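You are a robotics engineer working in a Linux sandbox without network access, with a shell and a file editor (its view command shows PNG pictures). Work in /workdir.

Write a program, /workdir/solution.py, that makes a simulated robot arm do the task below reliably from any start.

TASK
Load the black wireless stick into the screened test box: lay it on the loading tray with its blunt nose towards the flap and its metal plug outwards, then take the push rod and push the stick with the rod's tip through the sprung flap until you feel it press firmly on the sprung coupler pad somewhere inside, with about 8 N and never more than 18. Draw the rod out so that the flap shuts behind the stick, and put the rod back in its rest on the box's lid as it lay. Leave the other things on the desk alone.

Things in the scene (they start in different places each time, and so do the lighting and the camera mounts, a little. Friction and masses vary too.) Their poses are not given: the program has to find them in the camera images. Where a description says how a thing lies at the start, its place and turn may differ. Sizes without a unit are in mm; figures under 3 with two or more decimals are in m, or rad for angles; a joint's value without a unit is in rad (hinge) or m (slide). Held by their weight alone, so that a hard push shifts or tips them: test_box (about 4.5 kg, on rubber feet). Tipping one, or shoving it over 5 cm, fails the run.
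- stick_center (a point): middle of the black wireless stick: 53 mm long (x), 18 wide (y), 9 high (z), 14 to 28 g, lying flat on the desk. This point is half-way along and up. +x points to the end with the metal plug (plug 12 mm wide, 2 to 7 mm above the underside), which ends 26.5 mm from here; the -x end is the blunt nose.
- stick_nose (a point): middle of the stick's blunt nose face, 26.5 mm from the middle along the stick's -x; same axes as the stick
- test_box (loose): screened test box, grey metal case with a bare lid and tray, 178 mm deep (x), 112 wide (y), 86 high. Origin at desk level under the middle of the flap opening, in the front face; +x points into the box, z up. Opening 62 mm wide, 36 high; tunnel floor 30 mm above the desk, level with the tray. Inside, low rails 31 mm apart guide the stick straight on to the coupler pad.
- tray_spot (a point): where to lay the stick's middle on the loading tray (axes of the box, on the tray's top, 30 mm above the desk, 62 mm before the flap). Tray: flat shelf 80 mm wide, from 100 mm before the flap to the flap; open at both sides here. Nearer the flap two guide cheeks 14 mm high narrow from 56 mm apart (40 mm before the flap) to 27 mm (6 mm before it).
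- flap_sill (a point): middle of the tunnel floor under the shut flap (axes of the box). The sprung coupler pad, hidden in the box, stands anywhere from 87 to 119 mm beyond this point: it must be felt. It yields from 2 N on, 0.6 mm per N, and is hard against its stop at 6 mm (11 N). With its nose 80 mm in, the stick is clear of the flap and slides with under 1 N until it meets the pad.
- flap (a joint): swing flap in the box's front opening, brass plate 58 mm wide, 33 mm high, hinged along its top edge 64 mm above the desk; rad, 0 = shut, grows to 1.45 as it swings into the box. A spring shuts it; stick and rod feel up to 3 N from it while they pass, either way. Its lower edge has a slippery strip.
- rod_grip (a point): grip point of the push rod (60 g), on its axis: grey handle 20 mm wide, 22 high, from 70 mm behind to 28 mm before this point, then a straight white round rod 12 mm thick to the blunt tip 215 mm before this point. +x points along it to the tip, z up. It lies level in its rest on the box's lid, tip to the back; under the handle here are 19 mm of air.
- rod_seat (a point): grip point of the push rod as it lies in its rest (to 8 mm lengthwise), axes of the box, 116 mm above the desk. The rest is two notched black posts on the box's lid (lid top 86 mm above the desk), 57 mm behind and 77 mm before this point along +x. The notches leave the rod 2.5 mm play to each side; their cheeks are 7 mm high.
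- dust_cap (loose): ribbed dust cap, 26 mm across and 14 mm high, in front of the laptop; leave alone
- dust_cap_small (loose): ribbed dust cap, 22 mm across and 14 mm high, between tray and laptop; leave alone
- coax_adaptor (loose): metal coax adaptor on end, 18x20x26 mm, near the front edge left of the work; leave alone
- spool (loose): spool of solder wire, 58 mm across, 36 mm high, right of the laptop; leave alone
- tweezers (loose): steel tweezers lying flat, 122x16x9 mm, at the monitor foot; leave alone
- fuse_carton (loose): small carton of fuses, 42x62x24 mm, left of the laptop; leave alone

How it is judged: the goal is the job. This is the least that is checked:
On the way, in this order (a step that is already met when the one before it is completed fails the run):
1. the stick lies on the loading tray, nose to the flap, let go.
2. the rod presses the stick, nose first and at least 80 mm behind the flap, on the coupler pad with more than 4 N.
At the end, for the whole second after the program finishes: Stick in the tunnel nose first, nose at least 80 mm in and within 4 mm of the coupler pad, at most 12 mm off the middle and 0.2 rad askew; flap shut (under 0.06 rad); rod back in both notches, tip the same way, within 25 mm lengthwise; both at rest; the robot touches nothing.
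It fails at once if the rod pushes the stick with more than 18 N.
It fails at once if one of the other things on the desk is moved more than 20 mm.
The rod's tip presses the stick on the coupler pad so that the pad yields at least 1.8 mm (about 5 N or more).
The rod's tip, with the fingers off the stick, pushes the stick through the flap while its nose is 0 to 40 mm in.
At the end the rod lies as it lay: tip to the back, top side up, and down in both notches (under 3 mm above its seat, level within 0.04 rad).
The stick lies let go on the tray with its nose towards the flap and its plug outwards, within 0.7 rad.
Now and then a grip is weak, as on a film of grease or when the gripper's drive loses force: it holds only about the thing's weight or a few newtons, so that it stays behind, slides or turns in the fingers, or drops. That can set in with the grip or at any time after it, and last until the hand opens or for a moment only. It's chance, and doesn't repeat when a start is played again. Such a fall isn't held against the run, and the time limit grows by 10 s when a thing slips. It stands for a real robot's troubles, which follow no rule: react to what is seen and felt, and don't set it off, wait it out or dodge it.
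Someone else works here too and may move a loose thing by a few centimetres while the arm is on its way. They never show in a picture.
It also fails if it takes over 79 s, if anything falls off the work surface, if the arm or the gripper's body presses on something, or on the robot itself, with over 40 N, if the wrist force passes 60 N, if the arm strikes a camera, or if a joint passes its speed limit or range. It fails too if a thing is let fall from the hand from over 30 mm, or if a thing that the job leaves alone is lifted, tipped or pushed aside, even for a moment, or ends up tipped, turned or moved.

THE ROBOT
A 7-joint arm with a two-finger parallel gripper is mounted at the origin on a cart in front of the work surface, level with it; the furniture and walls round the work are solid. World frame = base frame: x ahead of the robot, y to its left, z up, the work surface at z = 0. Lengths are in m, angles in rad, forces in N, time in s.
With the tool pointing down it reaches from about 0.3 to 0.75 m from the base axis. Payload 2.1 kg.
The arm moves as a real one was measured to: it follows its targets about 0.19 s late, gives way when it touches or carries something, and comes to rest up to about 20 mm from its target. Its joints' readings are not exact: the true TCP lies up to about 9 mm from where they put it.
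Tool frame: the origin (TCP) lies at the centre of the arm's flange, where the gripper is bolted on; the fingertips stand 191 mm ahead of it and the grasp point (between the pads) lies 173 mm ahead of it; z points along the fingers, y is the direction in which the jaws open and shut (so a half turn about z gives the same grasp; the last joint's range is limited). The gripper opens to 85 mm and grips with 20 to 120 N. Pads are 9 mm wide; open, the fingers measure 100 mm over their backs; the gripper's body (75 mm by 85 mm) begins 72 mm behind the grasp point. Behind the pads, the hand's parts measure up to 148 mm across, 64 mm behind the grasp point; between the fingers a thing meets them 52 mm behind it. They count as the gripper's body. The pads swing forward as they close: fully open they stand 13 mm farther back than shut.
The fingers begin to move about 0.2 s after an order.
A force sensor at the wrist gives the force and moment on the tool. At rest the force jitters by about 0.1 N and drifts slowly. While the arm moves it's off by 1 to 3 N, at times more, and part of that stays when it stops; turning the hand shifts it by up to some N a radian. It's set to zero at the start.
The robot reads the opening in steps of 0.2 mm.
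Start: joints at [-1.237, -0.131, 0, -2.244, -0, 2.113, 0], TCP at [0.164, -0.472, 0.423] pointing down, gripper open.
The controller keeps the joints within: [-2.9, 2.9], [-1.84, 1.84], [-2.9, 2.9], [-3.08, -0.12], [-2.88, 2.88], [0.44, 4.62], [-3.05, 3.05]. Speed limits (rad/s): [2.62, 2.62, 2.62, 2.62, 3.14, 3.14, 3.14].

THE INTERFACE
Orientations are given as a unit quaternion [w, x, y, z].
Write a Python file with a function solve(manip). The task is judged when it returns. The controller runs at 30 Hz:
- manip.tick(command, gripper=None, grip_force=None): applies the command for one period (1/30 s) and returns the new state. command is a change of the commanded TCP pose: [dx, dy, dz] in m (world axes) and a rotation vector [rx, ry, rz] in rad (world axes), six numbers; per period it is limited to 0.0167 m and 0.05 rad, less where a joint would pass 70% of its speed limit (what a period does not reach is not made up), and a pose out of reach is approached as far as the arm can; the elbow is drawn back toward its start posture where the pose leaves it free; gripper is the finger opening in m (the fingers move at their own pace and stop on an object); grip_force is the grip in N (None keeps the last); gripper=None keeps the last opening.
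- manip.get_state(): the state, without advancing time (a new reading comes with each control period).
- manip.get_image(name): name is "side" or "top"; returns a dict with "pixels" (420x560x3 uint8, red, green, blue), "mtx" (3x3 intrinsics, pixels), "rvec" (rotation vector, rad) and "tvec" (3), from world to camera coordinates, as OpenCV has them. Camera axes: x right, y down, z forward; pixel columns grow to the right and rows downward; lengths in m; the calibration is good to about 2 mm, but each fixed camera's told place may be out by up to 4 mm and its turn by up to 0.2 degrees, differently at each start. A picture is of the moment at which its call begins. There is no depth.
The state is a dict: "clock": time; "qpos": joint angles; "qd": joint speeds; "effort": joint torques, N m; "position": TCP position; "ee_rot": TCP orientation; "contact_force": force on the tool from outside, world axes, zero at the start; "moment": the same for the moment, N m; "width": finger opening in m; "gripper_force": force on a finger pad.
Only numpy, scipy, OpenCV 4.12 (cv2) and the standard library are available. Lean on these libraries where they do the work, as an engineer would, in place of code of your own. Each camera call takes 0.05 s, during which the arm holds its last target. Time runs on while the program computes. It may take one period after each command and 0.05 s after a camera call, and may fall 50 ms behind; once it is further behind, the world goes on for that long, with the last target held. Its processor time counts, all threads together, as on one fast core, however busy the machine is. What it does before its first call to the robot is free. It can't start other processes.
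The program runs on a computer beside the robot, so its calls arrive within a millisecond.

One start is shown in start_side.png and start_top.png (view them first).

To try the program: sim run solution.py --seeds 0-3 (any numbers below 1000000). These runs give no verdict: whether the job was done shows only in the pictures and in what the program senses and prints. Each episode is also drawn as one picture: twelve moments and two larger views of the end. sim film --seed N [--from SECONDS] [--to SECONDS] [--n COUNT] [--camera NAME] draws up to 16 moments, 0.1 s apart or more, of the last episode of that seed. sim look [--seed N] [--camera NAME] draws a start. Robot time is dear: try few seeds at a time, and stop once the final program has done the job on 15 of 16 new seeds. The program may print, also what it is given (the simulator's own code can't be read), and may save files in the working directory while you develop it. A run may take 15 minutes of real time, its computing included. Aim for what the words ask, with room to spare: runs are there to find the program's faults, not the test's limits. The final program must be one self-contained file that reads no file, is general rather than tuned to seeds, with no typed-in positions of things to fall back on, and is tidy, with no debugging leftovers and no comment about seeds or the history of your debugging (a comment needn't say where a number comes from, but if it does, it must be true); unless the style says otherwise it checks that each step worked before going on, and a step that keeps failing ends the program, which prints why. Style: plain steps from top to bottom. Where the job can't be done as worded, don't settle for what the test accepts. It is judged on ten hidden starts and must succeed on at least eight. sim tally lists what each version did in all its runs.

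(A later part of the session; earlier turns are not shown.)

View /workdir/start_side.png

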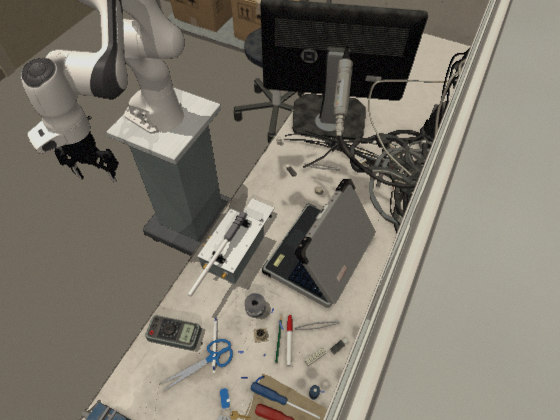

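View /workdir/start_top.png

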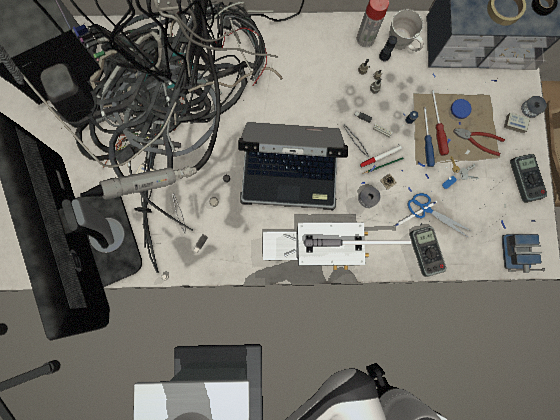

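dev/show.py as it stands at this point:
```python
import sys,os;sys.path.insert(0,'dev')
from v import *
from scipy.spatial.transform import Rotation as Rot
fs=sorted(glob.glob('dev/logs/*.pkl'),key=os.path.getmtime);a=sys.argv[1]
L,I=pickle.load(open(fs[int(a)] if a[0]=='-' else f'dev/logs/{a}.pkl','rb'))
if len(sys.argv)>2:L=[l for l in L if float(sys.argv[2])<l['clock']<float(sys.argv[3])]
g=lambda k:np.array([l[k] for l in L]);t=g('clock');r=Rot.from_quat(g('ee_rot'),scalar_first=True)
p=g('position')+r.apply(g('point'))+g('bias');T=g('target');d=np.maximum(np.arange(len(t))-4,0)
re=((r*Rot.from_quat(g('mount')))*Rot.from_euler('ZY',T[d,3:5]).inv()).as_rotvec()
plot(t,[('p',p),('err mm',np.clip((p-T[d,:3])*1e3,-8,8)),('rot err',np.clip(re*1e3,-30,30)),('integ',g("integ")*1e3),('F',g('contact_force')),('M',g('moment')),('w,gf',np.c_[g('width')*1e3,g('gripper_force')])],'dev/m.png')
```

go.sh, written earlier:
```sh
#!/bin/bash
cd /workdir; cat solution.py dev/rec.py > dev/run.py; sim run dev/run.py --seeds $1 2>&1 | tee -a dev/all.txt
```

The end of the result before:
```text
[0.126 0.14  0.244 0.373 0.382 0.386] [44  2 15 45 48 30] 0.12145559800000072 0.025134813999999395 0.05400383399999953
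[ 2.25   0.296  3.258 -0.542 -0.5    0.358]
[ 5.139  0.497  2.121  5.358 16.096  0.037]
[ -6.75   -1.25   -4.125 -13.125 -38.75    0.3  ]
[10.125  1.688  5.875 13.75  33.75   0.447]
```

```bash
cd /workdir; dev/go.sh 1-2; python3 dev/show.py -1
```

View /workdir/dev/m.png

```text
seed 1: ran (41.03 s, 0.06 s of it while the program computed)
  peaks (forces smoothed over 0.04 s; joint_speed as a share of its limit): {'wrist_N': 22.41, 'joint_speed': 0.37}
  printed:
    0.0 box [ 0.5189 -0.3194 -1.4228] [-0.006   0.0079  0.    ]
    0.0 stick [ 0.4783  0.0521 -0.7916] 0.0 0.5485877 -0.43106735 [-0.3735  0.0145] 0.6312500000000023
    3.0 box check [0. 0. 0.] 0.13015178 [0.1302]
    6.9 hand 0.7229 [-0.0112  0.0185  0.    ]
    6.9 bias [-0.0112  0.0185 -0.0203]
    9.7 hover 0.51010245 0.23212299
    12.8 desk True [ 0.0111  0.0027  0.0029  0.0013 -0.0152]
    15.3 grip 0.0 0.0 [ 0.3539 -0.1048  2.0131 -0.0261 -0.0248  0.0038]
    15.3 stick: the fingers closed to 0 mm; looking again
    17.3 box [ 0.5187 -0.3194 -1.4206]
    17.3 stick [ 0.4783  0.0521 -0.7916] 0.0 0.5368165 -0.43722573 [-0.3734  0.0156] 0.6290000000000022
    19.0 hover 0.50961936 0.245251
    21.2 desk True [ 0.0121  0.0005  0.0194 -0.0007 -0.0168]
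    21.2 stick: the fingers do not reach down beside the stick; looking again
    22.9 box [ 0.5187 -0.3194 -1.4206]
    22.9 stick [ 0.4783  0.0522 -0.8041] 0.0 0.53414834 -0.43387038 [-0.3736  0.0156] 0.6165000000000012
    24.6 hover 0.5188631 0.25887227
    26.8 desk True [ 0.011   0.0004  0.0185 -0.0008 -0.0161]
    26.8 stick: the fingers do not reach down beside the stick; looking again
    28.4 box [ 0.5187 -0.3194 -1.4206]
    28.4 stick [ 0.4783  0.0522 -0.8016] 0.0 0.5345204 -0.452092 [-0.3736  0.0156] 0.6190000000000024
    30.2 hover 0.5080057 0.2566129
    32.4 desk True [ 0.0106  0.0008  0.0184 -0.0006 -0.0153]
    32.4 stick: the fingers do not reach down beside the stick; looking again
    34.0 box [ 0.5188 -0.3194 -1.4206]
    34.0 stick [ 0.4783  0.0521 -0.7916] 0.0 0.5352025 -0.4288129 [-0.3735  0.0155] 0.6290000000000022
    35.8 hover 0.51148754 0.25430846
    37.9 desk True [ 0.01    0.001   0.0179  0.0007 -0.015 ]
    37.9 stick: the fingers do not reach down beside the stick; looking again
    39.6 box [ 0.5189 -0.3194 -1.4228]
    39.6 stick [ 0.4783  0.0522 -0.8091] 0.0 0.53907573 -0.4645874 [-0.3736  0.0146] 0.6137500000000022
    39.6 stopped: the stick does not come to lie on the tray
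    /workdir/dev/logs/218918137.pkl
seed 2: ran (42.93 s)
  peaks (forces smoothed over 0.04 s; joint_speed as a share of its limit): {'wrist_N': 22.67, 'joint_speed': 0.38}; upsets: ['stick was moved 19 mm at 7.9 s']
  printed:
    0.0 box [ 0.4845 -0.3468 -1.6116] [-0.0015 -0.0008  0.    ]
    0.0 stick [ 0.5533  0.026  -0.5666] 0.0 0.42324185 -0.15408725 [-0.3753  0.0535] 1.0450000000000017
    2.4 box check [-0.0004  0.      0.0075] 0.15690795 [0.155]
    6.5 hand 0.76013243 [-0.0088  0.0148  0.    ]
    6.5 bias [-0.0088  0.0148 -0.0219]
    9.0 hover 0.16663724 -0.52774715
    9.0 stick: the stick has been moved; looking again
    11.1 box [ 0.4845 -0.3466 -1.6121]
    11.1 stick [ 0.5706  0.0166 -0.6391] 0.0 0.4528225 -0.5867692 [-0.3665  0.0711] 0.9730000000000016
    14.6 hover 0.37970558 0.4018701
    16.7 desk True [ 0.0121  0.0002  0.0204 -0.0017 -0.0198]
    16.7 stick: the fingers do not reach down beside the stick; looking again
    18.7 box [ 0.4845 -0.3466 -1.6121]
    18.7 stick [ 0.5706  0.0166 -0.6391] 0.0 0.46994287 -0.5731301 [-0.3665  0.0711] 0.9730000000000016
    22.2 hover 0.41276115 0.41947246
    24.3 desk True [ 0.0118 -0.      0.0195 -0.0003 -0.0197]
    24.3 stick: the fingers do not reach down beside the stick; looking again
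    26.3 box [ 0.4845 -0.3466 -1.6121]
    26.3 stick [ 0.5706  0.0166 -0.6391] 0.0 0.45755258 -0.58226246 [-0.3665  0.0711] 0.9730000000000016
    29.8 hover 0.39682847 0.4138836
    31.9 desk True [ 0.0119 -0.0002  0.0199 -0.0007 -0.02  ]
    31.9 stick: the fingers do not reach down beside the stick; looking again
    33.9 box [ 0.4845 -0.3468 -1.6131]
    33.9 stick [ 0.5705  0.0166 -0.6366] 0.0 0.46104676 -0.5736693 [-0.3668  0.0705] 0.9765000000000015
    37.4 hover 0.3864289 0.3978749
    39.5 desk True [ 0.0118 -0.0001  0.0198 -0.0019 -0.0197]
    39.5 stick: the fingers do not reach down beside the stick; looking again
    41.5 box [ 0.4845 -0.3466 -1.6121]
    41.5 stick [ 0.5706  0.0166 -0.6391] 0.0 0.4651887 -0.60547614 [-0.3665  0.0711] 0.9730000000000016
    41.5 stopped: the stick does not come to lie on the tray
    /workdir/dev/logs/218941571.pkl
seed 1 drawn, picture: /workdir/pics/film_7_1.png
seed 2 drawn, picture: /workdir/pics/film_7_2.png
2 run
```

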